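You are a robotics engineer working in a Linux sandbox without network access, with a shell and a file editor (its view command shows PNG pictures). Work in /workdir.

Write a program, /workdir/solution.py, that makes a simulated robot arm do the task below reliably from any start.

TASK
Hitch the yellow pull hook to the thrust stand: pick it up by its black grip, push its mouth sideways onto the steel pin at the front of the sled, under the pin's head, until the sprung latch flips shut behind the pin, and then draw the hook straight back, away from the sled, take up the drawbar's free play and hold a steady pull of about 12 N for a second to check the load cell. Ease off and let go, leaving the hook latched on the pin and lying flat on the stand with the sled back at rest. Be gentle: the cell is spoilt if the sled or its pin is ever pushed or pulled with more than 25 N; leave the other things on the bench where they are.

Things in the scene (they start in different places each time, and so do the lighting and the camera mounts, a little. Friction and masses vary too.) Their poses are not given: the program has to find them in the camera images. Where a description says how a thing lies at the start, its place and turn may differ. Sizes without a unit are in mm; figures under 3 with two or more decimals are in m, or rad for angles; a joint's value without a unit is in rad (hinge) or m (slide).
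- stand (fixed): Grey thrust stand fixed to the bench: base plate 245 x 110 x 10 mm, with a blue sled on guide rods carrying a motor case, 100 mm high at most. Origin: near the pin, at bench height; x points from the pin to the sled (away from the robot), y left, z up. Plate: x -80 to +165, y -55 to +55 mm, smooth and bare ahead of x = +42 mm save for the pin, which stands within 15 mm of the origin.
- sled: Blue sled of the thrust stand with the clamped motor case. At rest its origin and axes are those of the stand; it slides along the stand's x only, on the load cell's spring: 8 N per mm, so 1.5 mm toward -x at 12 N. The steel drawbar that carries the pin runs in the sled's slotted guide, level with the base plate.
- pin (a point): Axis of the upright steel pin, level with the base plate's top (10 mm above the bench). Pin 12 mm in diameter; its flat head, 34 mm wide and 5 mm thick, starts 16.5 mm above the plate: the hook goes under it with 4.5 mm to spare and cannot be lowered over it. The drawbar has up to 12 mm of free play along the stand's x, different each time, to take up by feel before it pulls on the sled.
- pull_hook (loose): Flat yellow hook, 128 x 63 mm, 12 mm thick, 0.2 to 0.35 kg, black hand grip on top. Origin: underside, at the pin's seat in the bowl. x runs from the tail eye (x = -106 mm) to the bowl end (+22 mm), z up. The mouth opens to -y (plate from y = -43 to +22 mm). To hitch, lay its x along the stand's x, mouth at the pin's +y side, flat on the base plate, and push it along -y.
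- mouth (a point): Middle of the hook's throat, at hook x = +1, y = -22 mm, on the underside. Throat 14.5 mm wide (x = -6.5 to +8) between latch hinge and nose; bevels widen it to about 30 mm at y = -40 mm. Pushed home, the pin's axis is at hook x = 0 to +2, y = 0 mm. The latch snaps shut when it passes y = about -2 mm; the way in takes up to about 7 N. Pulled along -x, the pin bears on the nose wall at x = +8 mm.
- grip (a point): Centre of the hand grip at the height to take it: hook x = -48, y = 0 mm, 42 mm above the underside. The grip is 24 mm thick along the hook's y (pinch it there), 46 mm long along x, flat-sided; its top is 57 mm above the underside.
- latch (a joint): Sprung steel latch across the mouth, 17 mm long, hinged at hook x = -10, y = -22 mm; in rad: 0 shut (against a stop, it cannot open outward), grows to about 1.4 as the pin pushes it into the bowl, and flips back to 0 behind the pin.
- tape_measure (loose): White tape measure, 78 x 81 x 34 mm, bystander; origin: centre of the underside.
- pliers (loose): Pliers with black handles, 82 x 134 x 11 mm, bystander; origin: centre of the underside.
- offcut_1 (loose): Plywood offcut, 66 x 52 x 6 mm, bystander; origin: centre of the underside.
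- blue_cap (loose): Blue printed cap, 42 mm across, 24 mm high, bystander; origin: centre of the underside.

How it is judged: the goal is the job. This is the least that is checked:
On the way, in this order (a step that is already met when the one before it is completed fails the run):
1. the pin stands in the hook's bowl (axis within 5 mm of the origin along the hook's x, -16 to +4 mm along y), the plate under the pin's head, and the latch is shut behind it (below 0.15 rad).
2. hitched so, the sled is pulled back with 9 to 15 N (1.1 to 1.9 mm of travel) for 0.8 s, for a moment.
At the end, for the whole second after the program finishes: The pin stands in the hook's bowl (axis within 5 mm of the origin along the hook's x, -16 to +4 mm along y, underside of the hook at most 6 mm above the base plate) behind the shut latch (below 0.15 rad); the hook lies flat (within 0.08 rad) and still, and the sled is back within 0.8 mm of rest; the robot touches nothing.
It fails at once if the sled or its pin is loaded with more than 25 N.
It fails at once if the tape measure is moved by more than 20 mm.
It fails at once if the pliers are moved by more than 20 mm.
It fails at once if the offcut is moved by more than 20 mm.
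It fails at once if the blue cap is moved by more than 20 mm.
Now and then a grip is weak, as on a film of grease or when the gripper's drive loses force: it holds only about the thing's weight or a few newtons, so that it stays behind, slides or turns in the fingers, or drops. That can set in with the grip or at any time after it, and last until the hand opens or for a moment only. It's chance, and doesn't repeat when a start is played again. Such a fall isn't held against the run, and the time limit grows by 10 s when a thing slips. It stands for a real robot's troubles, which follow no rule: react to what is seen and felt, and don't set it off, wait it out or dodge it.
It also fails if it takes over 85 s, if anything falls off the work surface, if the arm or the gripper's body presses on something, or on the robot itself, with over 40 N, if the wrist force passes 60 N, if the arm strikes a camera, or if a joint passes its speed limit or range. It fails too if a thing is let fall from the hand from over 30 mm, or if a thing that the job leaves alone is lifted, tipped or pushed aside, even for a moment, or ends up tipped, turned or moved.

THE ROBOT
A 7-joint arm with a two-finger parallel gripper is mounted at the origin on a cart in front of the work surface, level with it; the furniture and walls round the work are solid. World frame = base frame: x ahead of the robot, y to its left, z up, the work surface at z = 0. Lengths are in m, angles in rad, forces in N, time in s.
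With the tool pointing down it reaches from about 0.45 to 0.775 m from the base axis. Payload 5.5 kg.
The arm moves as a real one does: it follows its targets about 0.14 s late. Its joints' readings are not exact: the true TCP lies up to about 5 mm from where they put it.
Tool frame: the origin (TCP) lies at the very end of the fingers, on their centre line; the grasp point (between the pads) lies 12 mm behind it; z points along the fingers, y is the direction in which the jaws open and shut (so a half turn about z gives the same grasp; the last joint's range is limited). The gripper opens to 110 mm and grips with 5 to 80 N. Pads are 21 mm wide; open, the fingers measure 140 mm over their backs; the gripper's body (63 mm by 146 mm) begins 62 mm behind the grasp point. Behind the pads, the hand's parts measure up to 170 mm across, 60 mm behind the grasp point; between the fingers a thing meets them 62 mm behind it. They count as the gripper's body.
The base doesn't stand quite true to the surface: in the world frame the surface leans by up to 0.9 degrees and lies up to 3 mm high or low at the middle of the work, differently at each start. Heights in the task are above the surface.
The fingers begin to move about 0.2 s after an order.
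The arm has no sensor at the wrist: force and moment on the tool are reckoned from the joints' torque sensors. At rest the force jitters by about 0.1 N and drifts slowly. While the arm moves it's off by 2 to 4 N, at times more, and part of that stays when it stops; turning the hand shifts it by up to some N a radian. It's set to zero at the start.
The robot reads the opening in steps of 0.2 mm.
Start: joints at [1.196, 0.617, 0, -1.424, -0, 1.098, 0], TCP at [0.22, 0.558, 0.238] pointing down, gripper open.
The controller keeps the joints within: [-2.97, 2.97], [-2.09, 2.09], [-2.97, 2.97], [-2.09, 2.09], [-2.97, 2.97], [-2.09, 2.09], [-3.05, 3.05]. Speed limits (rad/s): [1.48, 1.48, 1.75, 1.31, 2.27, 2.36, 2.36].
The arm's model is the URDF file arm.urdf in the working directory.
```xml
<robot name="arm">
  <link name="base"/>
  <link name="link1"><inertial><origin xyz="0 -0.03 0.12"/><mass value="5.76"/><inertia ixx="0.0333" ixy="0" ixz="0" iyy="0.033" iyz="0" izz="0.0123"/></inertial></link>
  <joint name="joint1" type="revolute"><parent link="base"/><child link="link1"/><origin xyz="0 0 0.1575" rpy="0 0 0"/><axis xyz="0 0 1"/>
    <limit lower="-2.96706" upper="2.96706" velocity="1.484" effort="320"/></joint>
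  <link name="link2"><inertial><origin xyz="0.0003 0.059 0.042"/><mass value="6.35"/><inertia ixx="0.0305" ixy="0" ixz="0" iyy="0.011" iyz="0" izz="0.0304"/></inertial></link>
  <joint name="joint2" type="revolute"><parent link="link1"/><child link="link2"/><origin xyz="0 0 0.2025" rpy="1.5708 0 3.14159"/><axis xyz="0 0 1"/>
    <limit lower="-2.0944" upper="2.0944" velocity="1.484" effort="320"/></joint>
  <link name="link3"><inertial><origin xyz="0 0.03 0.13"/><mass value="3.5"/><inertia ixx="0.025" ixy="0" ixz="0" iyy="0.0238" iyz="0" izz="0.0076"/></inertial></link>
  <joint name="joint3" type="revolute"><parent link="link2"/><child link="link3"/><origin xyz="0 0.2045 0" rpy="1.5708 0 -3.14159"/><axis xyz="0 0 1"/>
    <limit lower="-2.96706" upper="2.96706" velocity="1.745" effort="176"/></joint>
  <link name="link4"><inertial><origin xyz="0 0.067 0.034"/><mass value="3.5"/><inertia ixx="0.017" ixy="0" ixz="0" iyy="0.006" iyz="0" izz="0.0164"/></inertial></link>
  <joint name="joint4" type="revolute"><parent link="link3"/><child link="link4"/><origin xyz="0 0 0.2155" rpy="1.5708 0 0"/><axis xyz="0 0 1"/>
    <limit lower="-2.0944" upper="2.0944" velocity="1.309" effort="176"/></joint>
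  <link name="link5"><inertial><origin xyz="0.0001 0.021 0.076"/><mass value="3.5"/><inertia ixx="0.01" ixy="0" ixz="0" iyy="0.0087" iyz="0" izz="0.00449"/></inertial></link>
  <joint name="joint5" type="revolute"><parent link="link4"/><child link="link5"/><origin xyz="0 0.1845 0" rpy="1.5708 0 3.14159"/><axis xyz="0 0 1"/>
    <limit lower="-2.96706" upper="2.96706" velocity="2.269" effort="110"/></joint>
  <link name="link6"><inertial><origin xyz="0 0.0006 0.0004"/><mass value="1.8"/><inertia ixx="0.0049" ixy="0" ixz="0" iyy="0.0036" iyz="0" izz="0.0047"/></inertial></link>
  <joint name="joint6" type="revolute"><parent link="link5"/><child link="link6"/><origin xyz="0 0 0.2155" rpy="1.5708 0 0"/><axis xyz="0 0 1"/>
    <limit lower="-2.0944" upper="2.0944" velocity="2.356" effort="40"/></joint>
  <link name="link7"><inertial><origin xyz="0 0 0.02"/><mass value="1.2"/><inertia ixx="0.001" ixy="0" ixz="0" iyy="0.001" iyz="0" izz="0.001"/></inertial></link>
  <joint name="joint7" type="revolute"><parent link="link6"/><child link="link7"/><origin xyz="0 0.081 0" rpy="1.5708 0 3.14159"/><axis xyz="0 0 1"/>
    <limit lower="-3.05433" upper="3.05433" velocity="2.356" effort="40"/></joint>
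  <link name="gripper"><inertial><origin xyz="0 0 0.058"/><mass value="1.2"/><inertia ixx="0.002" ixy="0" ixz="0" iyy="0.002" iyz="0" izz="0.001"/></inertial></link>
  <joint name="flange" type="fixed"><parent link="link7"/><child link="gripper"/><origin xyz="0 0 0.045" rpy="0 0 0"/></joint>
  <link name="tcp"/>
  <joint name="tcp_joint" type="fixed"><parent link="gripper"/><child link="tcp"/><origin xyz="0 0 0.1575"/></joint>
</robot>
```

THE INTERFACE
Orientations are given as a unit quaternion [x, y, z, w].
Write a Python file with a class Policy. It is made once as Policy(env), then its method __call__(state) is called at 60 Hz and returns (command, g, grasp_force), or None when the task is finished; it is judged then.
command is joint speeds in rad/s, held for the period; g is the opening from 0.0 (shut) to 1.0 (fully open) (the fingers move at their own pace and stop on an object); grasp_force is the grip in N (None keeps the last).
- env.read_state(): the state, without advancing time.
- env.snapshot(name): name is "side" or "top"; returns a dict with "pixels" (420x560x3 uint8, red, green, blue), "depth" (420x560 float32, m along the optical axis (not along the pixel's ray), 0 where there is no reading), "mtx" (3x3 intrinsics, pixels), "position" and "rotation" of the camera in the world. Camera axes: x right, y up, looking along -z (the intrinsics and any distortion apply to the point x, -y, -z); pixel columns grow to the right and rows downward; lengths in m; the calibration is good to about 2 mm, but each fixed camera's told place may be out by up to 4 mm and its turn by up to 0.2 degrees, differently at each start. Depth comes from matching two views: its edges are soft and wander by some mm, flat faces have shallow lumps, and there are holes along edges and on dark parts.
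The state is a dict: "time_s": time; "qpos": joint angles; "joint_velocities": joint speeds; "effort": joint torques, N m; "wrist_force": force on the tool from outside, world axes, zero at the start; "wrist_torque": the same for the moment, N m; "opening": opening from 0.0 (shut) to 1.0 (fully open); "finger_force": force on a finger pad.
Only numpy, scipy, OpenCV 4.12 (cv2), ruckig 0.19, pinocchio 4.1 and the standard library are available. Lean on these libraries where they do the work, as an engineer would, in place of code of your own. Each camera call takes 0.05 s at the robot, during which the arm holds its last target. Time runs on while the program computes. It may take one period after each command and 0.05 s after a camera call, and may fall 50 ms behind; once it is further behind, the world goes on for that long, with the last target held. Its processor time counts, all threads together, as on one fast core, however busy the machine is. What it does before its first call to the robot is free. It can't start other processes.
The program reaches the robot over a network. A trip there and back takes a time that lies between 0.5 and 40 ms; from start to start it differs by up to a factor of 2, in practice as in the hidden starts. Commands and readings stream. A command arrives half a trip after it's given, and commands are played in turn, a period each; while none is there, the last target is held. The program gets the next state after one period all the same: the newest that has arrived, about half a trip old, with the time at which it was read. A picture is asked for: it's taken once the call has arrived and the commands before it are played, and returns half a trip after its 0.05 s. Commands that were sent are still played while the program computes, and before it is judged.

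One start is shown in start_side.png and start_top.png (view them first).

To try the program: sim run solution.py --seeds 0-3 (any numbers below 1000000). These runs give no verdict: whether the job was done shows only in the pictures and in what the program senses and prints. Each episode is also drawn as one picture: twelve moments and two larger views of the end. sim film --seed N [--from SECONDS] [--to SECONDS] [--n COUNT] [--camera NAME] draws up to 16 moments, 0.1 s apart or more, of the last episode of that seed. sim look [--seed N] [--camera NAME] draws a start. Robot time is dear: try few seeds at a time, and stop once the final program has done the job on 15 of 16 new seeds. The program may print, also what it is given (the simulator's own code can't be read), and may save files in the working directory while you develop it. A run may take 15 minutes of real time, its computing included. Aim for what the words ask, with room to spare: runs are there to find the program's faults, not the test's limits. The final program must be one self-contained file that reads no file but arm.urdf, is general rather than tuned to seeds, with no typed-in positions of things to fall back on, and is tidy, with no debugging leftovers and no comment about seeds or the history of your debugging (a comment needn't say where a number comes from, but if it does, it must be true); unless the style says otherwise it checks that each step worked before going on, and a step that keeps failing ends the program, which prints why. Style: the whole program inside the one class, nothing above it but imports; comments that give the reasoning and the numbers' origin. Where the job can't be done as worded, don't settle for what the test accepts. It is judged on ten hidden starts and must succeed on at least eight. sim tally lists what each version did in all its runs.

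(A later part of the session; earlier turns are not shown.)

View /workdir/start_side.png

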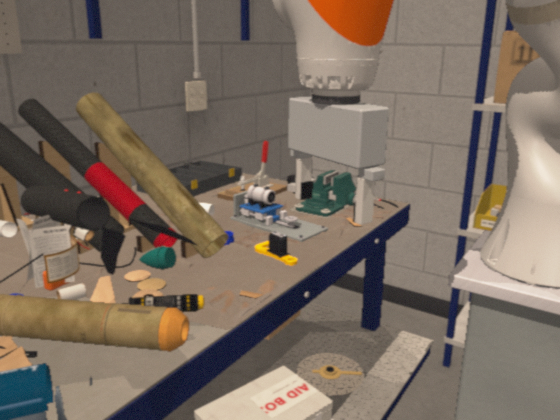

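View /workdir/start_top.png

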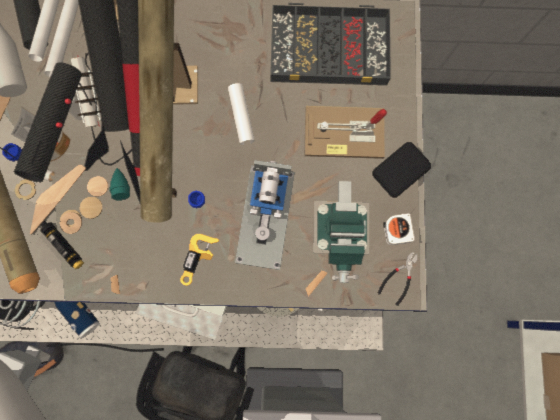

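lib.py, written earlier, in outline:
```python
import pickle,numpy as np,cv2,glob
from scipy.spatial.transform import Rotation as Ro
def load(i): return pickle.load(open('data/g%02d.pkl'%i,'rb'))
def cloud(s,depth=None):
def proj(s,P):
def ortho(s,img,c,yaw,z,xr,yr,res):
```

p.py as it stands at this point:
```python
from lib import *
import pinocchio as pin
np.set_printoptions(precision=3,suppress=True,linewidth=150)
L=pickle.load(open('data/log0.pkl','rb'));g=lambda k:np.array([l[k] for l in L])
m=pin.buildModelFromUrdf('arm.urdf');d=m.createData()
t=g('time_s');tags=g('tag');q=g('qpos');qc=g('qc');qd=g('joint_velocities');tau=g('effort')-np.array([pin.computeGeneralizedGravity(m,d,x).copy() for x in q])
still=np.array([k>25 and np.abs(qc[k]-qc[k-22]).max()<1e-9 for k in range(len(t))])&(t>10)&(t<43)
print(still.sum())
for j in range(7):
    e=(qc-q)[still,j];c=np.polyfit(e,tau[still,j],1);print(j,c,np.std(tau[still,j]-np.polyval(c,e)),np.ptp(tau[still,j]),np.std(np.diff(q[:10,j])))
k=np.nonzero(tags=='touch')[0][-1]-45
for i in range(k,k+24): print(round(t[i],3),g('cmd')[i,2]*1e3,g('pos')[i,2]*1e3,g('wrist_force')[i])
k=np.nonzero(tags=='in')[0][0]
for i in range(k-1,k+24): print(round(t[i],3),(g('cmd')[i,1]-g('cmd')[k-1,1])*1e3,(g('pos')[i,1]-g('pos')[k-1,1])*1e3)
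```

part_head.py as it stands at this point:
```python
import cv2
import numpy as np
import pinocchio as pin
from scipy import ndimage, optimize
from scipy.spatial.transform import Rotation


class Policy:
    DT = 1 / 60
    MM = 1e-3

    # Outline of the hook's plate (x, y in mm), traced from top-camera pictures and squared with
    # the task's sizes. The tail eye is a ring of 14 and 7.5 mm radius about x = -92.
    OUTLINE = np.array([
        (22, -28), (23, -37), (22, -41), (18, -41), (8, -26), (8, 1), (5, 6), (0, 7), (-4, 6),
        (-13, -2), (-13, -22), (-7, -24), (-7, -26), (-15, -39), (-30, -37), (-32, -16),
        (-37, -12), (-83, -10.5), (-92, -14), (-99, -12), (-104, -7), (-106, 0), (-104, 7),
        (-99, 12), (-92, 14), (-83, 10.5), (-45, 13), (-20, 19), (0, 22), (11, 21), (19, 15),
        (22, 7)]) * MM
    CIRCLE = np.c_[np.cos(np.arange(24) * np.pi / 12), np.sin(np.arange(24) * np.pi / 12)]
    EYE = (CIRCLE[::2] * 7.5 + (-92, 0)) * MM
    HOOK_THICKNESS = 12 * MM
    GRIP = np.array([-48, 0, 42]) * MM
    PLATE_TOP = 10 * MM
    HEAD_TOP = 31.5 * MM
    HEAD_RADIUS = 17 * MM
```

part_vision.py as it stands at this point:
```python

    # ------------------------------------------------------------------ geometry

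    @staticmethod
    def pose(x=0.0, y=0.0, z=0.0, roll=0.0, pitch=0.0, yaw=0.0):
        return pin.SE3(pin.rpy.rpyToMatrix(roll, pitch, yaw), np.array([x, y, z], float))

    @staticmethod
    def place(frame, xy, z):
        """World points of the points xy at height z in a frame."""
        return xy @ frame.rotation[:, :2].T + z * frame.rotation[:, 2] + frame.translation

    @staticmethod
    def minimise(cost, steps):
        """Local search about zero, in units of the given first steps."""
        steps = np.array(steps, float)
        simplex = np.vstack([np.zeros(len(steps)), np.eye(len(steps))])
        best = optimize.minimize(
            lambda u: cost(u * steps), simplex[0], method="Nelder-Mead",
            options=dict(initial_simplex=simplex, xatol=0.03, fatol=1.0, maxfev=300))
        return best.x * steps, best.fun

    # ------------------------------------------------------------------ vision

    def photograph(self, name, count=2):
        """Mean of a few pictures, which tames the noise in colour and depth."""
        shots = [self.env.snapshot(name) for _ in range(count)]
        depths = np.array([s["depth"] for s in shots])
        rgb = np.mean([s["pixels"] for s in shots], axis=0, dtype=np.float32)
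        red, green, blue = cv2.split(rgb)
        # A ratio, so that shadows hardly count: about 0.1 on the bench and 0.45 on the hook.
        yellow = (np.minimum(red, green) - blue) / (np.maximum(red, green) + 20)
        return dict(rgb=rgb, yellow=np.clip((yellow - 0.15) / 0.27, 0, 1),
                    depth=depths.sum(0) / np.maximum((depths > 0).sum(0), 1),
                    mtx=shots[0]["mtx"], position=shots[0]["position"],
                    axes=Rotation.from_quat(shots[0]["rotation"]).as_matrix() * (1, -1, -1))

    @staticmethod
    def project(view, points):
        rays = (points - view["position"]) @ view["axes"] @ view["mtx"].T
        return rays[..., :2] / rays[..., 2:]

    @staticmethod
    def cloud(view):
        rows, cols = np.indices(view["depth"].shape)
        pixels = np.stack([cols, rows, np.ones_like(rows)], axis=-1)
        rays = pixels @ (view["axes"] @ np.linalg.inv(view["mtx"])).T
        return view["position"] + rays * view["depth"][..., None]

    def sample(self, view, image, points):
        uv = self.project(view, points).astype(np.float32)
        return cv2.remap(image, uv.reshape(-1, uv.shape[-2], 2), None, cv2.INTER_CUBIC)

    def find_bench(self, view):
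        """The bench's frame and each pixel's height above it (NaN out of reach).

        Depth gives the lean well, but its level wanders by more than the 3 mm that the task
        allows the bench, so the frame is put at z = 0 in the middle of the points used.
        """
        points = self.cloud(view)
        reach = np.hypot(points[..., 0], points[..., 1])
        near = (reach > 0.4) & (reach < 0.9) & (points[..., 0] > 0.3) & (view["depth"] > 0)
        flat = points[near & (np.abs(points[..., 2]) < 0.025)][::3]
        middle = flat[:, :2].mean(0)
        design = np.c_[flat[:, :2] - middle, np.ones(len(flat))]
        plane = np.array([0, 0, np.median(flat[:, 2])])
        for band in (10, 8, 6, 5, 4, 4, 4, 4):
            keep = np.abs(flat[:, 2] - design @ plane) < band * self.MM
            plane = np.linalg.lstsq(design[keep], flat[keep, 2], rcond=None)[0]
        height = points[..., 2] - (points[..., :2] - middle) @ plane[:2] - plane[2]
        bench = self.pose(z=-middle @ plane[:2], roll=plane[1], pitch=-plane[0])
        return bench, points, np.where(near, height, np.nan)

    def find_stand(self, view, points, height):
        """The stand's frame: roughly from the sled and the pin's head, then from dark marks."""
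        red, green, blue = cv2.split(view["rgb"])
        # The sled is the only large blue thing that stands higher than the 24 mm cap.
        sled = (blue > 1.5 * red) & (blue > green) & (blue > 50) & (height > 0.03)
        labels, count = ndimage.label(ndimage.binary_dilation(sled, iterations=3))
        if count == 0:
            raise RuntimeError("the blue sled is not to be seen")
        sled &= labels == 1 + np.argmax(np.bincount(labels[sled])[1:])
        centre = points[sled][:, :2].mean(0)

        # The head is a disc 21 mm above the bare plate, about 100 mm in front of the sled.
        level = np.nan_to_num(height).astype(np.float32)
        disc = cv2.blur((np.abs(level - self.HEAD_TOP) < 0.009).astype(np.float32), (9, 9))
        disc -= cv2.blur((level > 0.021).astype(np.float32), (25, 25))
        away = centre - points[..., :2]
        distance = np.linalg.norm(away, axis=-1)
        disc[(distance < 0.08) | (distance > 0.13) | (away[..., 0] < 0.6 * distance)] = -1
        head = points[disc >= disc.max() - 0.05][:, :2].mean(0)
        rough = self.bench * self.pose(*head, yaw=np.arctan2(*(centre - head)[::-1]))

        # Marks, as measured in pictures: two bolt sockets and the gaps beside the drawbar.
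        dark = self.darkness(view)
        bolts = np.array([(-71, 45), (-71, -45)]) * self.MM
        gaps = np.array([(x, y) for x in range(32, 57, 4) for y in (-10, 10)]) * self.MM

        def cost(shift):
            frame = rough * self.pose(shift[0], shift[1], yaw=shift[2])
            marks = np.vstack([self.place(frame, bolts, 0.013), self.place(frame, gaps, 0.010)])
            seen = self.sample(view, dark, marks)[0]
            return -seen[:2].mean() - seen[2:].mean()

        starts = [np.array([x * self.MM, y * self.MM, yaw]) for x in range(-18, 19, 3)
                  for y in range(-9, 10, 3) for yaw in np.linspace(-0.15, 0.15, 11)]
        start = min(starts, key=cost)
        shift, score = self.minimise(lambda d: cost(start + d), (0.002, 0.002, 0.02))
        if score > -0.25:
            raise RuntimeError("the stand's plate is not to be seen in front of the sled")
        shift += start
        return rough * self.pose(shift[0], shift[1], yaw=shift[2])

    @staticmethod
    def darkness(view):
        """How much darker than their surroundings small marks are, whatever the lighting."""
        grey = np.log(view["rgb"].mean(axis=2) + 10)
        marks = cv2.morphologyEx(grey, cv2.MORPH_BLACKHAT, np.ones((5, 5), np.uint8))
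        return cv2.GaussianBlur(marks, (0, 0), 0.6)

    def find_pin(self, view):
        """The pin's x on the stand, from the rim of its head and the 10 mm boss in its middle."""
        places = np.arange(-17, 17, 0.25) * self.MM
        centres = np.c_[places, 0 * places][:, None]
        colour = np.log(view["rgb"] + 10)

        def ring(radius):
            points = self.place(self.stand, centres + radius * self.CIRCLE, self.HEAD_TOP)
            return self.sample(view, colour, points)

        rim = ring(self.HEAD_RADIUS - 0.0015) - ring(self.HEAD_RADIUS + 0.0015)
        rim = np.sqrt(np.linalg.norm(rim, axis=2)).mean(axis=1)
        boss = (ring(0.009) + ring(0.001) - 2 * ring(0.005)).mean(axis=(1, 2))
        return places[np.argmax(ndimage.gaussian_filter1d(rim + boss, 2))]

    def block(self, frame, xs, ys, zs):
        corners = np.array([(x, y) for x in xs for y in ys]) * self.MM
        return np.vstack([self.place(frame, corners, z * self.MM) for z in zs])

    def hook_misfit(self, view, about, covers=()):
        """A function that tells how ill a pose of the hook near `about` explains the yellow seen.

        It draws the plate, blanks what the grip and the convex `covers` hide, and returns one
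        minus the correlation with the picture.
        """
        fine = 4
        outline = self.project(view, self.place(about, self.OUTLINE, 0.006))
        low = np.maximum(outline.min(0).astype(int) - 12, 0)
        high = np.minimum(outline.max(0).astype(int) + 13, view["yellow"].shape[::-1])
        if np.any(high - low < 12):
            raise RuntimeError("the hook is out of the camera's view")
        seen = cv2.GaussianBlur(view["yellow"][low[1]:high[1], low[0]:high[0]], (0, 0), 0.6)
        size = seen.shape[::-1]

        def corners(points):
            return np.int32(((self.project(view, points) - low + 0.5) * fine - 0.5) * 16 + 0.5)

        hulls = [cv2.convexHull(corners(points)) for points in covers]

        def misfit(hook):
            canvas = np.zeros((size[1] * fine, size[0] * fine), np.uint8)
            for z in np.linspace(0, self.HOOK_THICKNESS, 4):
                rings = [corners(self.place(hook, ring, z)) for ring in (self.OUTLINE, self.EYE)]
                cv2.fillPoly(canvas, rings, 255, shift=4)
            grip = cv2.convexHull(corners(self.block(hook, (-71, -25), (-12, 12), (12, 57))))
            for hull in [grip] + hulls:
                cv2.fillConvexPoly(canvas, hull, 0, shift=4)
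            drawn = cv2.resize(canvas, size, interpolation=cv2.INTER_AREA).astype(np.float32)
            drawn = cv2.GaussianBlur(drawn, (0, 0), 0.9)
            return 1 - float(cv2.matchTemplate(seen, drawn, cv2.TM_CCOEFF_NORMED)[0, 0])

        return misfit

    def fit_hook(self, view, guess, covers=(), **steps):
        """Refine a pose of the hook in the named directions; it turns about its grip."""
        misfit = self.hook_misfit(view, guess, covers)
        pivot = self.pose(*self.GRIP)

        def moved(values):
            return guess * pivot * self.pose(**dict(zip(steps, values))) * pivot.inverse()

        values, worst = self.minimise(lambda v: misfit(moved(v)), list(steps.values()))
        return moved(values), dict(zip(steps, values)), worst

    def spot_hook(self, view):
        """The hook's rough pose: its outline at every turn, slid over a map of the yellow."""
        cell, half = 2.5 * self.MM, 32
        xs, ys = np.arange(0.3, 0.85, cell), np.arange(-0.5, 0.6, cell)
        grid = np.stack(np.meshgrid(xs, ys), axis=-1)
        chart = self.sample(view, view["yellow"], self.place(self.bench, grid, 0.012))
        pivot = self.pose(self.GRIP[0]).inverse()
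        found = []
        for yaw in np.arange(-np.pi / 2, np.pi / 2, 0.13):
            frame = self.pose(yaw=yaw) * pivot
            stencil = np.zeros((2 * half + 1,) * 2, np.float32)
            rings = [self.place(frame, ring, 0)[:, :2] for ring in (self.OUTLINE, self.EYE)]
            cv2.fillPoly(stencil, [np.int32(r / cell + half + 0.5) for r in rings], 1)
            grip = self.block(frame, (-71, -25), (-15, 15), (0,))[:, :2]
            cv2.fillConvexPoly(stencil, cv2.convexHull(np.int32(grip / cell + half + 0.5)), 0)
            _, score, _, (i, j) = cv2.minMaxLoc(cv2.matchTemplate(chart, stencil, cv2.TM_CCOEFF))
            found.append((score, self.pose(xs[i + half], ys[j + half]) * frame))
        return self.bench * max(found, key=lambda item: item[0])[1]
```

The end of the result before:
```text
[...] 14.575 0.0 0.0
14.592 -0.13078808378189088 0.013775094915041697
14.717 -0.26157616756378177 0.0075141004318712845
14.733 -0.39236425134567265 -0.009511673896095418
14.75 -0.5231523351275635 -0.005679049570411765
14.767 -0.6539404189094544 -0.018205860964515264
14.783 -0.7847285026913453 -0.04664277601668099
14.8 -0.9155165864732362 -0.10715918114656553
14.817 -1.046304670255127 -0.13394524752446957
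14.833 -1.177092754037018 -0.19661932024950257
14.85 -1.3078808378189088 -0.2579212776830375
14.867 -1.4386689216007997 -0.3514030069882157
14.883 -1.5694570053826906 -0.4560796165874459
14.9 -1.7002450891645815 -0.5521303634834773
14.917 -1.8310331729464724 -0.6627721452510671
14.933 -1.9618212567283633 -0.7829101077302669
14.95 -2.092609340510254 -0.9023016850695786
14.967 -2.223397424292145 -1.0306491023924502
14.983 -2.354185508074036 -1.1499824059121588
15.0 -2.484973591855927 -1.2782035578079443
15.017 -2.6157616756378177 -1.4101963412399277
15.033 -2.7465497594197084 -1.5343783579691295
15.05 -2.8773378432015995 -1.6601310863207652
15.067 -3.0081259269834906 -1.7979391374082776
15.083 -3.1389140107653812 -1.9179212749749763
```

```bash
cd /workdir; rm data/e_*; cat > part_main.py <<'E'

    # The fingertips go 12 mm below the grip point, which puts the pads' middle on it.
    TIPS = GRIP - (0, 0, 12 * MM)
    # 12 N at 36 mm below the pads twists the hook with 0.43 N m, so the pinch must be firm. The
    # fingers shut softly first, since they push the hook into line.
    SOFT_GRIP, FIRM_GRIP = 10.0, 70.0
    STROKE = 110 * MM
    OPEN = 66 * MM  # 21 mm to spare on each side; cameras and arm may disagree by 12 mm
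    CARRY = 20 * MM  # clears the plate by 10 mm, and a hook that slips lands upright
    HOVER = 2 * MM  # above the plate: midway in the 4.5 mm under the head, and no drag on the pull
    # The hook's y from the pin: jaws (43) clear of the head (17), and of the plate's edge (55).
    LAUNCH, BERTH = 67 * MM, 110 * MM
    PULL = 12.0
    # Joint servo stiffness in N m/rad, fitted to torque against lag with the arm loaded at rest.
    STIFFNESS = np.array([14000, 14000, 8000, 8000, 4000, 1700, 1700])
    # Joint 3 stays at zero, which keeps the elbow up and leaves six joints for six freedoms.
    MOVING = [0, 1, 3, 4, 5, 6]
    ATTEMPTS = 5

    class Setback(Exception):
        """A step went wrong in a way that putting the hook down and looking again may mend."""

    def __init__(self, env):
        self.env = env
        self.model = pin.buildModelFromUrdf("arm.urdf")
        self.data = self.model.createData()
        self.tcp = self.model.getFrameId("tcp")
        self.state = env.read_state()
        self.target = np.array(self.state["qpos"], float)
        self.home = self.tool(self.target)
        self.width, self.grip_force = self.OPEN, self.SOFT_GRIP
        self.holding = False
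        # All poses are as the top camera sees them. These take the arm and the side camera there.
        self.arm_shift, self.side_shift = np.zeros(3), None
        # Of the two ways round to pinch, this one keeps joint 7 near the middle of its range.
        self.grasp = self.pose(*self.TIPS, pitch=np.pi)
        self.bench = self.stand = self.seat = self.berth = self.obstacles = None
        self.job = self.run()

    def __call__(self, state):
        self.state = state
        try:
            return next(self.job), self.width / self.STROKE, self.grip_force
        except StopIteration:
            return None
        except RuntimeError as reason:
            print(f"Giving up: {reason}.")
            return None

    # ------------------------------------------------------------------ the job
    # Each step is a generator that yields one period's joint speeds at a time.

    def run(self):
        hook = self.survey()
        for _ in range(self.ATTEMPTS):
            pulled = False
            try:
                hook = yield from self.pick_up(hook)
                if self.under_head(hook):
                    yield from self.line_up(hook)
                else:
                    yield from self.carry(hook)
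                yield from self.hitch()
                yield from self.pull()
                pulled = True
            except self.Setback as reason:
                print(f"At {self.state['time_s']:.1f} s: {reason}.")
            yield from self.let_go()
            hook = self.survey()
            if pulled:
                if self.in_bowl(hook):
                    print("The hook is latched, the cell checked and the hand clear.")
                    return
                print("The hook is not seen seated on the pin.")
        raise RuntimeError(f"the job failed {self.ATTEMPTS} times")

    def survey(self):
        """With the arm out of the way, find the stand (once), the pin and the hook from above."""
        view = self.photograph("top", 4)
        first = self.stand is None
        if first:
            self.bench, points, height = self.find_bench(view)
            self.stand = self.find_stand(view, points, height)
        # The seat is the hook's pose when pushed home, with the pin 1 mm along its x.
        self.seat = self.stand * self.pose(self.find_pin(view) - self.MM, 0, self.PLATE_TOP)
        hook = self.spot_hook(view)
        if abs(self.stand.actInv(hook.act(self.GRIP))[1]) < 55 * self.MM:
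            hook = hook * self.pose(z=self.PLATE_TOP)
        hook, _, misfit = self.fit_hook(view, hook, [self.head()], x=0.003, y=0.003, yaw=0.05)
        if misfit > 0.3:
            raise RuntimeError("the hook is not to be seen lying upright")
        if first:
            self.obstacles = self.find_obstacles(view, points, height, hook)
        self.top_view = view
        return hook

    def pick_up(self, hook):
        """Pinch the grip and return the pose in which the hook then lies."""
        self.width, self.grip_force = self.OPEN, self.SOFT_GRIP
        yield from self.move(self.bench_pose(hook, 0.085), 0.2)
        yield from self.wait(0.15)
        hook = self.look_from_side(hook)
        yield from self.move(hook * self.pose(z=0.045), 0.1, limit=15)
        yield from self.move(hook, 0.04, limit=12)
        self.width = 0.0
        yield from self.wait(0.6)
        if not self.grip_between_fingers():
            raise self.Setback("the fingers did not shut on the grip")
        if not self.under_head(hook):
            self.grip_force = self.FIRM_GRIP
        yield from self.wait(0.3)

        # The fingers have drawn the hook onto their centre line, so its move along y shows the
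        # arm's error that way. The error along x rides along in the grip and cancels.
        _, moved, misfit = self.fit_hook(self.side_view(), hook, self.covers(hook), y=0.004)
        if misfit > 0.3 or abs(moved["y"]) > 0.02:
            raise self.Setback("the hook was upset as the fingers shut")
        self.arm_shift -= hook.rotation[:, 1] * moved["y"]
        self.grip_force = self.FIRM_GRIP
        self.holding = True
        return self.hand()

    def carry(self, hook):
        """Bring the hook beside the pin and find the plate's height by touch."""
        lifted = self.bench_pose(hook, self.CARRY)
        self.berth = self.choose_berth(lifted)
        yield from self.move(lifted, 0.03, limit=15)
        yield from self.check_hold()
        yield from self.move(self.berth, 0.07, limit=15)
        # A hook that has sagged would strike the plate's edge: look first, then cross slowly.
        yield from self.check_hold()
        yield from self.move(self.seat * self.pose(0, self.LAUNCH, 0.006), 0.025, limit=12)
        yield from self.wait(0.2)
        if not (yield from self.feel((0, 0, -1), 0.012, 0.004, 5, self.force())):
            raise self.Setback("the plate was not felt under the hook")
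        self.seat = self.seat * self.pose(z=self.from_seat()[2])
        yield from self.move(self.seat * self.pose(0, self.LAUNCH, self.HOVER), 0.01)
        yield from self.check_hold()

    def line_up(self, hook):
        """Raise a hook that was taken up at the pin off the plate, and square it to the stand."""
        _, y, z = self.seat.actInv(hook.translation)
        self.seat = self.seat * self.pose(z=z)
        yield from self.wait(0.2)
        yield from self.move(hook * self.pose(z=self.HOVER), 0.005, limit=12)
        yield from self.move(self.seat * self.pose(0, max(y, 0.003), self.HOVER), 0.003, limit=12)
        yield from self.check_hold()

    def hitch(self):
        """Push the mouth onto the pin until the bowl meets it, then prove the latch shut.

        A hard stop sideways builds about 8 N per mm and takes some 0.1 s to answer, so the speeds
        keep the load well under 25 N wherever one is met.
        """
        zero = self.force()
        # Stage: (goal's y, speed, force that means a stop). Pin and latch meet at y = 30 mm, and
        # the latch takes up to 7 N; it has nearly let go in the last 6 mm.
        for y, speed, stop in ((0.033, 0.009, 10), (0.006, 0.006, 12), (-0.008, 0.003, 8)):
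            if (yield from self.feel((0, -1, 0), self.from_seat()[1] - y, speed, stop, zero, True)):
                break
        else:
            raise self.Setback("the pin was not felt in the bowl")
        home = self.from_seat()[1]
        if home > 0.007:
            raise self.Setback(f"the hook was stopped {home / self.MM:.0f} mm short of home")

        # Drawn back, a shut latch meets the pin after about 15 mm; an open one lets it out.
        caught = yield from self.feel((0, 1, 0), 0.011, 0.008, 9, zero, True)
        if not caught and not (yield from self.feel((0, 1, 0), 0.011, 0.004, 6, zero, True)):
            raise self.Setback("the latch did not hold")
        if self.from_seat()[1] - home < 0.009:
            raise self.Setback("the hook is wedged on the pin")
        x = self.from_seat()[0]
        yield from self.move(self.seat * self.pose(x, home + 0.003, self.HOVER), 0.008, limit=14)
        yield from self.check_hold()

    def pull(self):
        """Take up the free play, hold the pull, and ease off until the hook is slack.

        The wrist reading is out by a newton or so that changes with each millimetre moved, so it
        is averaged with the force that the servos' give implies. In motion their lag reads as
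        extra force, which only slows and damps the approach; at rest it is gone.
        """
        along = self.stand.rotation[:, 0]

        def gauge():
            return (self.force()[0] + self.servo_force() @ along) / 2

        zero, start = gauge(), self.from_seat()[0]
        held, began = 0.0, self.state["time_s"]
        # 1.4 s within 1 N leaves room around the second that is asked for.
        while held < 1.4:
            error = self.PULL - (gauge() - zero)
            # 12 mm of free play, 2 mm in the bowl, 3 mm of spring and give, 2 mm to spare.
            if start - self.from_seat()[0] > 0.019 or self.state["time_s"] - began > 12:
                yield from self.ease_off(gauge, zero)
                raise self.Setback("the pull did not build up, so the hook slides in the fingers")
            # Sled, arm and pads in series give 4 N/mm: this gain settles in about half a second.
            speed = np.clip(0.5 * self.MM * error, -0.004, 0.004)
            yield self.step(-speed * along)
            held = held + self.DT if abs(error) < 1 else 0.0
        yield from self.ease_off(gauge, zero)

    def ease_off(self, gauge, zero):
        """Give way by the 3 mm that a full pull stretches, in proportion, and by 1 mm of slack."""
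        stretch = np.clip((gauge() - zero) / self.PULL, 0, 1.5) * 0.003
        yield from self.move(self.hand() * self.pose(stretch + 0.0007), 0.004)

    def let_go(self):
        """Set the hook down flat, open the hand and clear the top camera's view."""
        was_holding, self.holding = self.holding, False
        if was_holding and self.grip_between_fingers():
            yield from self.wait(0.2)
            zero = self.force()
            x, y, _ = self.from_seat()
            # The hook would tip off the plate's edge, so it goes back to the bench from there.
            if 0.03 < y < self.BERTH - 0.005 and self.berth is not None:
                if not (yield from self.feel((0, 1, 0), self.LAUNCH - y, 0.008, 10, zero)):
                    yield from self.move(self.berth, 0.03)
            floor = 0 if self.from_seat()[1] < 55 * self.MM else -self.PLATE_TOP
            drop = self.from_seat()[2] - floor
            yield from self.feel((0, 0, -1), drop, 0.003 if drop < 0.005 else 0.008, 6, zero)
            yield from self.wait(0.15)
        self.width, self.grip_force = self.OPEN, self.SOFT_GRIP
        yield from self.wait(0.5)
        yield from self.move(self.bench_pose(self.hand(), 0.11), 0.12)
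        yield from self.move(self.hand_at(self.home), 0.22)
        yield from self.wait(0.1)

    # ------------------------------------------------------------------ checks

    def under_head(self, hook):
        x, y, _ = self.seat.actInv(hook.translation)
        return abs(x) < 0.04 and abs(y) < 0.06

    def in_bowl(self, hook):
        x, y, _ = hook.actInv(self.seat.act(np.array([self.MM, 0, 0])))
        return abs(x) < 5 * self.MM and -16 * self.MM < y < 4 * self.MM

    def grip_between_fingers(self):
        return abs(self.state["opening"] * self.STROKE - 24 * self.MM) < 5 * self.MM

    def check_hold(self):
        """See from the side that the hook has neither slid nor turned between the pads."""
        yield from self.wait(0.25)
        hand = self.hand()
        _, slip, misfit = self.fit_hook(
            self.side_view(), hand, self.covers(hand), x=0.003, z=0.003, pitch=0.03)
        yield from self.wait(0.05)
        if misfit > 0.3 or max(abs(slip["x"]), abs(slip["z"])) > 0.005 or abs(slip["pitch"]) > 0.03:
            raise self.Setback("the hook has slipped in the fingers")

    def choose_berth(self, start):
        """The last stop before the plate, set back as far as it takes to miss what stands about."""
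        launch = self.seat * self.pose(0, self.LAUNCH)
        options = []
        for back in (0, 0.02, 0.04, 0.06):
            berth = self.seat * self.pose(-back, self.BERTH, self.CARRY - self.PLATE_TOP)
            if back and np.linalg.norm(berth.act(self.TIPS)[:2]) < 0.44:
                break
            swept = [self.place(pin.SE3.Interpolate(end, berth, share), self.OUTLINE, 0)[:, :2]
                     for end in (start, launch) for share in np.linspace(0.1, 1, 10)]
            options.append((min(self.obstacles.query(np.vstack(swept))[0].min(), 0.02), berth))
        return max(options, key=lambda option: option[0])[1]

    # ------------------------------------------------------------------ motion

    def tool(self, q):
        pin.framesForwardKinematics(self.model, self.data, q)
        return self.data.oMf[self.tcp].copy()

    def jacobian(self, q):
        return pin.computeFrameJacobian(self.model, self.data, q, self.tcp, pin.LOCAL_WORLD_ALIGNED)

    def hand_at(self, tool):
        return self.pose(*-self.arm_shift) * tool * self.grasp.inverse()

    def hand(self):
        """The commanded pose of the hand, told as the pose of a hook held in it."""
        return self.hand_at(self.tool(self.target))

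    def from_seat(self):
        return self.seat.actInv(self.hand().translation)

    def bench_pose(self, hook, height):
        """The pose level with the bench, at a height over it, that has the hook's place and turn."""
        local = self.bench.actInv(hook)
        yaw = pin.rpy.matrixToRpy(local.rotation)[2]
        return self.bench * self.pose(*local.translation[:2], height, yaw=yaw)

    def force(self):
        """The wrist force in the stand's axes. Only its changes over short moves mean much."""
        return self.stand.rotation.T @ self.state["wrist_force"]

    def servo_force(self):
        """The force on the tool that would bend the servos as far as they stand from target."""
        torque = self.STIFFNESS * (self.state["qpos"] - self.target)
        return np.linalg.lstsq(self.jacobian(self.target).T, torque, rcond=None)[0][:3]

    def servo(self, hand):
        """Joint speeds that take the target to this pose of the hand in one period."""
        if self.holding and (self.state["finger_force"] < 0.7 * self.SOFT_GRIP
                             or not self.grip_between_fingers()):
            raise self.Setback("the grip gave way")
        goal, q = self.pose(*self.arm_shift) * hand * self.grasp, self.target.copy()
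        for _ in range(2):
            now = self.tool(q)
            error = np.r_[goal.translation - now.translation,
                          pin.log3(goal.rotation @ now.rotation.T)]
            q[self.MOVING] += np.linalg.solve(self.jacobian(q)[:, self.MOVING], error)
        if np.any(np.abs(q) > self.model.upperPositionLimit - 0.02):
            raise RuntimeError("the goal is out of the arm's reach")
        speeds = (q - self.target) / self.DT
        speeds /= max(1, np.max(np.abs(speeds) / (0.8 * self.model.velocityLimit)))
        self.target = self.target + speeds * self.DT
        return speeds

    def step(self, velocity):
        return self.servo(self.pose(*velocity * self.DT) * self.hand())

    def wait(self, seconds):
        for _ in range(round(seconds / self.DT)):
            yield np.zeros(7)

    def halt(self):
        """Take back the lead that the target has over the arm, lest it be spent on an obstacle."""
        here = self.hand_at(self.tool(self.state["qpos"]))
        for _ in range(2):
            yield self.servo(here)

    def move(self, goal, speed, limit=None):
        """A straight minimum-jerk move at this mean speed, broken off if the force changes more
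        than the limit. A radian of turn counts as 0.15 m, about the hook's length."""
        start, zero = self.hand(), self.force()
        shift = goal.translation - start.translation
        turn = pin.log3(goal.rotation @ start.rotation.T)
        seconds = max(np.linalg.norm(shift) / speed, 0.15 * np.linalg.norm(turn) / speed, 0.3)
        for t in np.linspace(0, 1, round(seconds / self.DT) + 1)[1:]:
            if limit and np.linalg.norm(self.force() - zero) > limit:
                yield from self.halt()
                raise self.Setback("the hand met something on its way")
            share = t ** 3 * (10 - 15 * t + 6 * t * t)
            yield self.servo(pin.SE3(pin.exp3(share * turn) @ start.rotation,
                                     start.translation + share * shift))

    def feel(self, direction, distance, speed, stop, zero, give=False):
        """Creep along one of the stand's axes; True if the force `stop` came against the move.

        With `give`, the hand yields along x, so that the mouth's bevels steer it onto the pin.
        The 3 N dead band is above the wrist reading's error.
        """
        direction = np.array(direction, float)
        for _ in range(int(distance / speed / self.DT)):
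            load = self.force() - zero
            if -load @ direction > stop or np.linalg.norm(load) > stop + 5:
                yield from self.halt()
                return True
            velocity = speed * direction
            if give:
                velocity[0] = 0.8 * self.MM * (load[0] - np.clip(load[0], -3, 3))
            yield self.step(self.stand.rotation @ velocity)
        return False
E
cat > part_vis2.py <<'E'

    def find_obstacles(self, view, points, height, hook):
        """What stands high enough to meet the carried hook: by depth, and the cap by colour."""
        red, green, blue = cv2.split(view["rgb"])
        high = cv2.blur(np.nan_to_num(height), (3, 3)) > 0.015
        found = points[(high | (blue > 1.8 * np.maximum(red, green))) & ~np.isnan(height)]
        # The stand and the hook themselves, with 10 mm for depth's soft edges, do not count.
        for frame, middle, half in ((self.stand, (42, 0), (135, 65)), (hook, (-42, -10), (74, 43))):
            local = (found - frame.translation) @ frame.rotation[:, :2] / self.MM
            found = found[np.any(np.abs(local - middle) > half, axis=1)]
        return spatial.KDTree(found[:, :2])

    def head(self):
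        rim = self.CIRCLE * self.HEAD_RADIUS + (self.MM, 0)
        return np.vstack([self.place(self.seat, rim, z * self.MM) for z in (16.5, 21.5)])

    def covers(self, hand):
        """What may hide parts of a held hook: the pin's head and the fingers."""
        return [self.head(), self.block(hand, (-59, -37), (-27, 27), (30, 90))]

    def side_view(self):
        view = self.photograph("side")
        if self.side_shift is not None:
            view["position"] = view["position"] + self.side_shift
        return view

    def look_from_side(self, hook):
        """Complete the hook's pose with the side camera before it is picked up.

        At the start the hook lies flat, which serves to bring the side camera into line with the
        top one. Later it may have slipped onto the plate's edge, and both together give its tilt.
        """
        view, covers = self.side_view(), [self.head()]
        if self.side_shift is None:
            self.side_shift = np.zeros(3)
            sight = view["axes"] @ np.linalg.solve(
                view["mtx"], np.r_[self.project(view, hook.translation), 1])
            sight /= np.linalg.norm(sight)
            for step in (0.006, 0.002):
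                seen, _, _ = self.fit_hook(view, hook, covers, x=step, z=step)
                shift = hook.translation - seen.translation
                shift -= sight * (shift @ sight)
                self.side_shift += shift
                view["position"] = view["position"] + shift
            return hook
        misfits = [self.hook_misfit(v, hook, covers) for v in (self.top_view, view)]
        tilted = hook
        for _ in range(2):
            change, _ = self.minimise(
                lambda v: sum(misfit(tilted * self.pose(*v)) for misfit in misfits),
                (0.002, 0.002, 0.004, 0.1, 0.04, 0.02))
            tilted = tilted * self.pose(*change)
        roll, pitch, _ = pin.rpy.matrixToRpy(hook.actInv(tilted).rotation)
        # Less tilt than this is the fit's own scatter.
        return tilted if abs(roll) > 0.09 or abs(pitch) > 0.03 else hook
E
python - <<'E'
s=open('part_head.py').read().replace('ndimage, optimize','ndimage, optimize, spatial')+open('part_main.py').read()+open('part_vision.py').read()+open('part_vis2.py').read()
s=s.replace('''        # A ratio, so that shadows hardly count: about 0.1 on the bench and 0.45 on the hook.
        yellow = (np.minimum(red, green) - blue) / (np.maximum(red, green) + 20)
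        return dict(rgb=rgb, yellow=np.clip((yellow - 0.15) / 0.27, 0, 1),
''','''        # A ratio, so that shadows hardly count: about 0.1 on the bench, 0.45 to 0.7 on the hook.
        yellow = (np.minimum(red, green) - blue) / (np.maximum(red, green) + 20)
        return dict(rgb=rgb, yellow=yellow,
''')
s=s.replace('''        seen = cv2.GaussianBlur(view["yellow"][low[1]:high[1], low[0]:high[0]], (0, 0), 0.6)
''','''        window = np.s_[low[1]:high[1], low[0]:high[0]]
        # Scaled to the hook's own yellow, so that wood and cardboard beside it fade out.
        seen = view["yellow"][window] / max(np.percentile(view["yellow"][window], 97), 0.3)
        seen = cv2.GaussianBlur(np.clip((seen - 0.4) / 0.45, 0, 1).astype(np.float32), (0, 0), 0.6)
        # Whatever is well in front of the hook tells nothing about it.
        depth, distance = view["depth"][window], (about.translation - view["position"]) @ view["axes"]
        clear = ~ndimage.binary_dilation((depth > 0) & (depth < distance[2] - 0.11), iterations=2)
        seen *= clear
''').replace("drawn = cv2.GaussianBlur(drawn, (0, 0), 0.9)\n","drawn = cv2.GaussianBlur(drawn, (0, 0), 0.9) * clear\n")
s=s.replace('''        chart = self.sample(view, view["yellow"], self.place(self.bench, grid, 0.012))
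''','''        yellow = np.clip((view["yellow"] - 0.2) / 0.22, 0, 1)
        chart = self.sample(view, yellow, self.place(self.bench, grid, 0.012))
''')
s=s.replace("self.berth = self.obstacles = None","self.berth = self.obstacles = self.top_view = None")
open('solution.py','w').write(s)
E
cat > dev_tail.py <<'E'

Base=Policy
import pickle,time
class Policy(Base):
    def __init__(s,env):
        s.log=[];s.views=[];s.tag='';s.out=[]
        Base.__init__(s,env)
    def __call__(s,st):
        r=Base.__call__(s,st)
        g=s.job;names=[]
        while g is not None and hasattr(g,'gi_code'): names.append(g.gi_code.co_name);g=g.gi_yieldfrom
        s.tag='.'.join(n[:5] for n in names[1:3])
        if s.seat is not None:
            s.log.append(dict(st,tag=s.tag,qc=s.target.copy(),cmd=s.stand.actInv(s.hand().translation),pos=s.stand.actInv(s.hand_at(s.tool(st['qpos'])).translation),F=s.force(),S=s.stand.rotation.T@s.servo_force()))
        if r is None:
            k=round(s.stand.translation[0]*1e4);print('id',k,' | '.join(s.out))
            pickle.dump(dict(log=s.log,views=s.views,stand=s.stand.homogeneous),open('data/r_%d.pkl'%k,'wb'))
        return r
    def photograph(s,n,c=2):
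        v=Base.photograph(s,n,c)
        if len(s.views)<30: s.views.append(dict(v,rgb=v['rgb'].round().astype(np.uint8),depth=v['depth'].astype(np.float16),yellow=None,name=n,t=s.state['time_s'],tag=s.tag))
        return v
    def fit_hook(s,v,g,c=(),**k):
        r=Base.fit_hook(s,v,g,c,**k);s.out.append('%.0fs '%s.state['time_s']+' '.join('%s%+.1f'%(a[0] if a!='yaw' else 'w',b*1e3) for a,b in r[1].items())+' m%.2f'%r[2]);return r
    def feel(s,d,*a):
        r=yield from Base.feel(s,d,*a)
        if r: s.out.append('hit%s@%s'%(d,(s.from_seat()*1e3).round(1)))
        return r
    def in_bowl(s,h):
        s.out.append('END pin %s'%(h.actInv(s.seat.act(np.array([1e-3,0,0])))*1e3).round(1));return Base.in_bowl(s,h)
    def ease_off(s,*a):
        if SLED: s.tag='loaded';s.photograph('side',4);s.photograph('top',4)
        yield from Base.ease_off(s,*a)
        if SLED: yield from s.wait(.4);s.tag='slack';s.photograph('side',4);s.photograph('top',4)
E
cat > mk.sh <<'E'
(cat solution.py; echo "SLED=${1:-0}"; cat dev_tail.py) > dev.py
E
sh mk.sh 1; sim run dev.py --seeds 1-3
```

```text
seed 1: ran (40.96 s, 0.22 s of it while the program computed)
  peaks (forces smoothed over 0.04 s; joint_speed as a share of its limit): {'wrist_N': 10.82, 'joint_speed': 0.51}
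  printed:
    The hook is latched, the cell checked and the hand clear.
    id 5828 0s x+0.8 y+0.5 w-53.5 m0.02 | 3s x-2.7 z+5.3 m0.06 | 3s x-1.0 z+0.8 m0.06 | 5s y+3.3 m0.06 | 6s x+0.6 z-1.2 p-3.7 m0.03 | 8s x-1.2 z-1.0 p-8.9 m0.03 | hit(0, 0, -1)@[-0.1 67.  -0.2] | 12s x+0.3 z-1.2 p+10.4 m0.03 | hit(0, -1, 0)@[-0.1  0.1  1.9] | hit(0, 1, 0)@[-0.2 15.   1.8] | 27s x-0.5 z-1.3 p-10.8 m0.04 | 39s x-1.3 y+0.4 w+59.7 m0.03 | END pin [ 1.4 -2.   0. ]
seed 2: ran (45.27 s, 0.15 s of it while the program computed)
  peaks (forces smoothed over 0.04 s; joint_speed as a share of its limit): {'wrist_N': 11.33, 'joint_speed': 0.45}
  printed:
    The hook is latched, the cell checked and the hand clear.
    id 5356 0s x+2.0 y+2.2 w-51.3 m0.03 | 2s x-0.3 z-1.7 m0.07 | 2s x-0.0 z-0.1 m0.07 | 5s y+1.9 m0.10 | 6s x+2.1 z-1.3 p+18.0 m0.05 | 7s x+0.5 z-0.6 p+14.5 m0.05 | hit(0, 0, -1)@[-0.1 66.9 -0.4] | 12s x+0.7 z-1.0 p+13.5 m0.05 | hit(0, -1, 0)@[-0.   1.6  2. ] | hit(0, 1, 0)@[-0.1 16.4  1.9] | 27s x+0.6 z-0.8 p+2.4 m0.04 | 44s x-0.8 y-0.9 w-27.2 m0.02 | END pin [ 1.4 -1.8 -0. ]
seed 3: ran (42.77 s, 0.14 s of it while the program computed)
  peaks (forces smoothed over 0.04 s; joint_speed as a share of its limit): {'wrist_N': 10.99, 'joint_speed': 0.49}
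  printed:
    The hook is latched, the cell checked and the hand clear.
    id 5082 0s x-0.6 y+1.7 w+33.4 m0.02 | 3s x+0.3 z+1.3 m0.06 | 3s x+0.7 z+0.0 m0.06 | 5s y-5.5 m0.07 | 6s x+2.1 z-1.2 p+21.5 m0.04 | 8s x+1.7 z-0.4 p+1.4 m0.04 | hit(0, 0, -1)@[-0.1 67.  -1.2] | 12s x+1.7 z+0.1 p+5.9 m0.04 | hit(0, -1, 0)@[ 0.1 -0.7  2. ] | hit(0, 1, 0)@[-0.1 14.   1.9] | 28s x+0.8 z+0.1 p+7.5 m0.03 | 41s x-1.6 y-1.0 w+51.2 m0.03 | END pin [ 1.8 -2.   0. ]
seed 1 drawn, picture: /workdir/pics/film_16_1.png
seed 2 drawn, picture: /workdir/pics/film_16_2.png
seed 3 drawn, picture: /workdir/pics/film_16_3.png
3 run
```

```bash
cd /workdir; cat > p.py <<'E'
from lib import *
import sys
ims=[]
for k in sys.argv[1:]:
    D=pickle.load(open(f'data/r_{k}.pkl','rb'));L=D['log'];g=lambda k:np.array([l[k] for l in L])
    t=g('time_s');tags=g('tag');F=g('F');i=np.nonzero(tags=='carry.check')[0][-1]
    ims.append(plot(t,[(np.c_[F-F[i],(g('S')-g('S')[i])[:,0]],-12,17,2),(np.c_[g('pos')*1e3,g('finger_force')/10],-25,35,5)],tags,Hh=290))
cv2.imwrite('o.png',np.vstack(ims))
E
python p.py 5828 5356 5082
cat > sled.py <<'E'
# true sled travel from the pictures: loaded vs slack
from lib import *
import sys,solution,pinocchio as pin
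from scipy.optimize import minimize_scalar
P=solution.Policy.__new__(solution.Policy)
for k in sys.argv[1:]:
    D=pickle.load(open(f'data/r_{k}.pkl','rb'));S=pin.SE3(D['stand']);L=D['log'];g=lambda k:np.array([l[k] for l in L]);tags=g('tag')
    i=np.nonzero(tags=='pull')[0];i0=i[0]-3;j=i[-40:]
    print(k,'wrist %.1f servo %.1f'%(g('F')[j,0].mean()-g('F')[i0,0],g('S')[j,0].mean()-g('S')[i0,0]),'end pos',(g('pos')[j[-1]]*1e3).round(1),end=' ')
    V={(v['name'],v['tag']):v for v in D['views']}
    if ('top','loaded') not in V: print();continue
    a,b=V['top','loaded'],V['top','slack']
    X,Y=np.meshgrid(np.arange(.085,.135,.001),np.arange(-.032,.032,.001));G=np.stack([X,Y],-1)
    f=lambda v,d:P.sample(v,cv2.GaussianBlur(v['rgb'].astype(np.float32),(0,0),1),P.place(S,G+[d,0],.06))
    r=minimize_scalar(lambda d:np.mean((f(a,-d/2e3)-f(b,d/2e3))**2),bounds=(-1,4),method='bounded');print('travel top %.2f'%r.x)
    crop=lambda v,z:cv2.resize(v['rgb'][int(z[1])-50:int(z[1])+50,int(z[0])-60:int(z[0])+60,::-1],None,fx=4,fy=4,interpolation=cv2.INTER_CUBIC)
    cv2.imwrite('o2.png',np.vstack([np.hstack([crop(V[n,t],P.project(V[n,t],S.act(np.array([.04,0,.03])))) for t in('loaded','slack')]) for n in('top','side')]))
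E
python sled.py 5828 5356 5082
```

View /workdir/o.png

View /workdir/o2.png

```text
5828 wrist 9.2 servo 14.4 end pos [-15.8   3.1  12.1] travel top 1.25
5356 wrist 10.4 servo 13.1 end pos [-16.    4.7  11.8] travel top 1.32
5082 wrist 9.9 servo 13.5 end pos [-16.9   2.4  11.1] travel top 1.52
```

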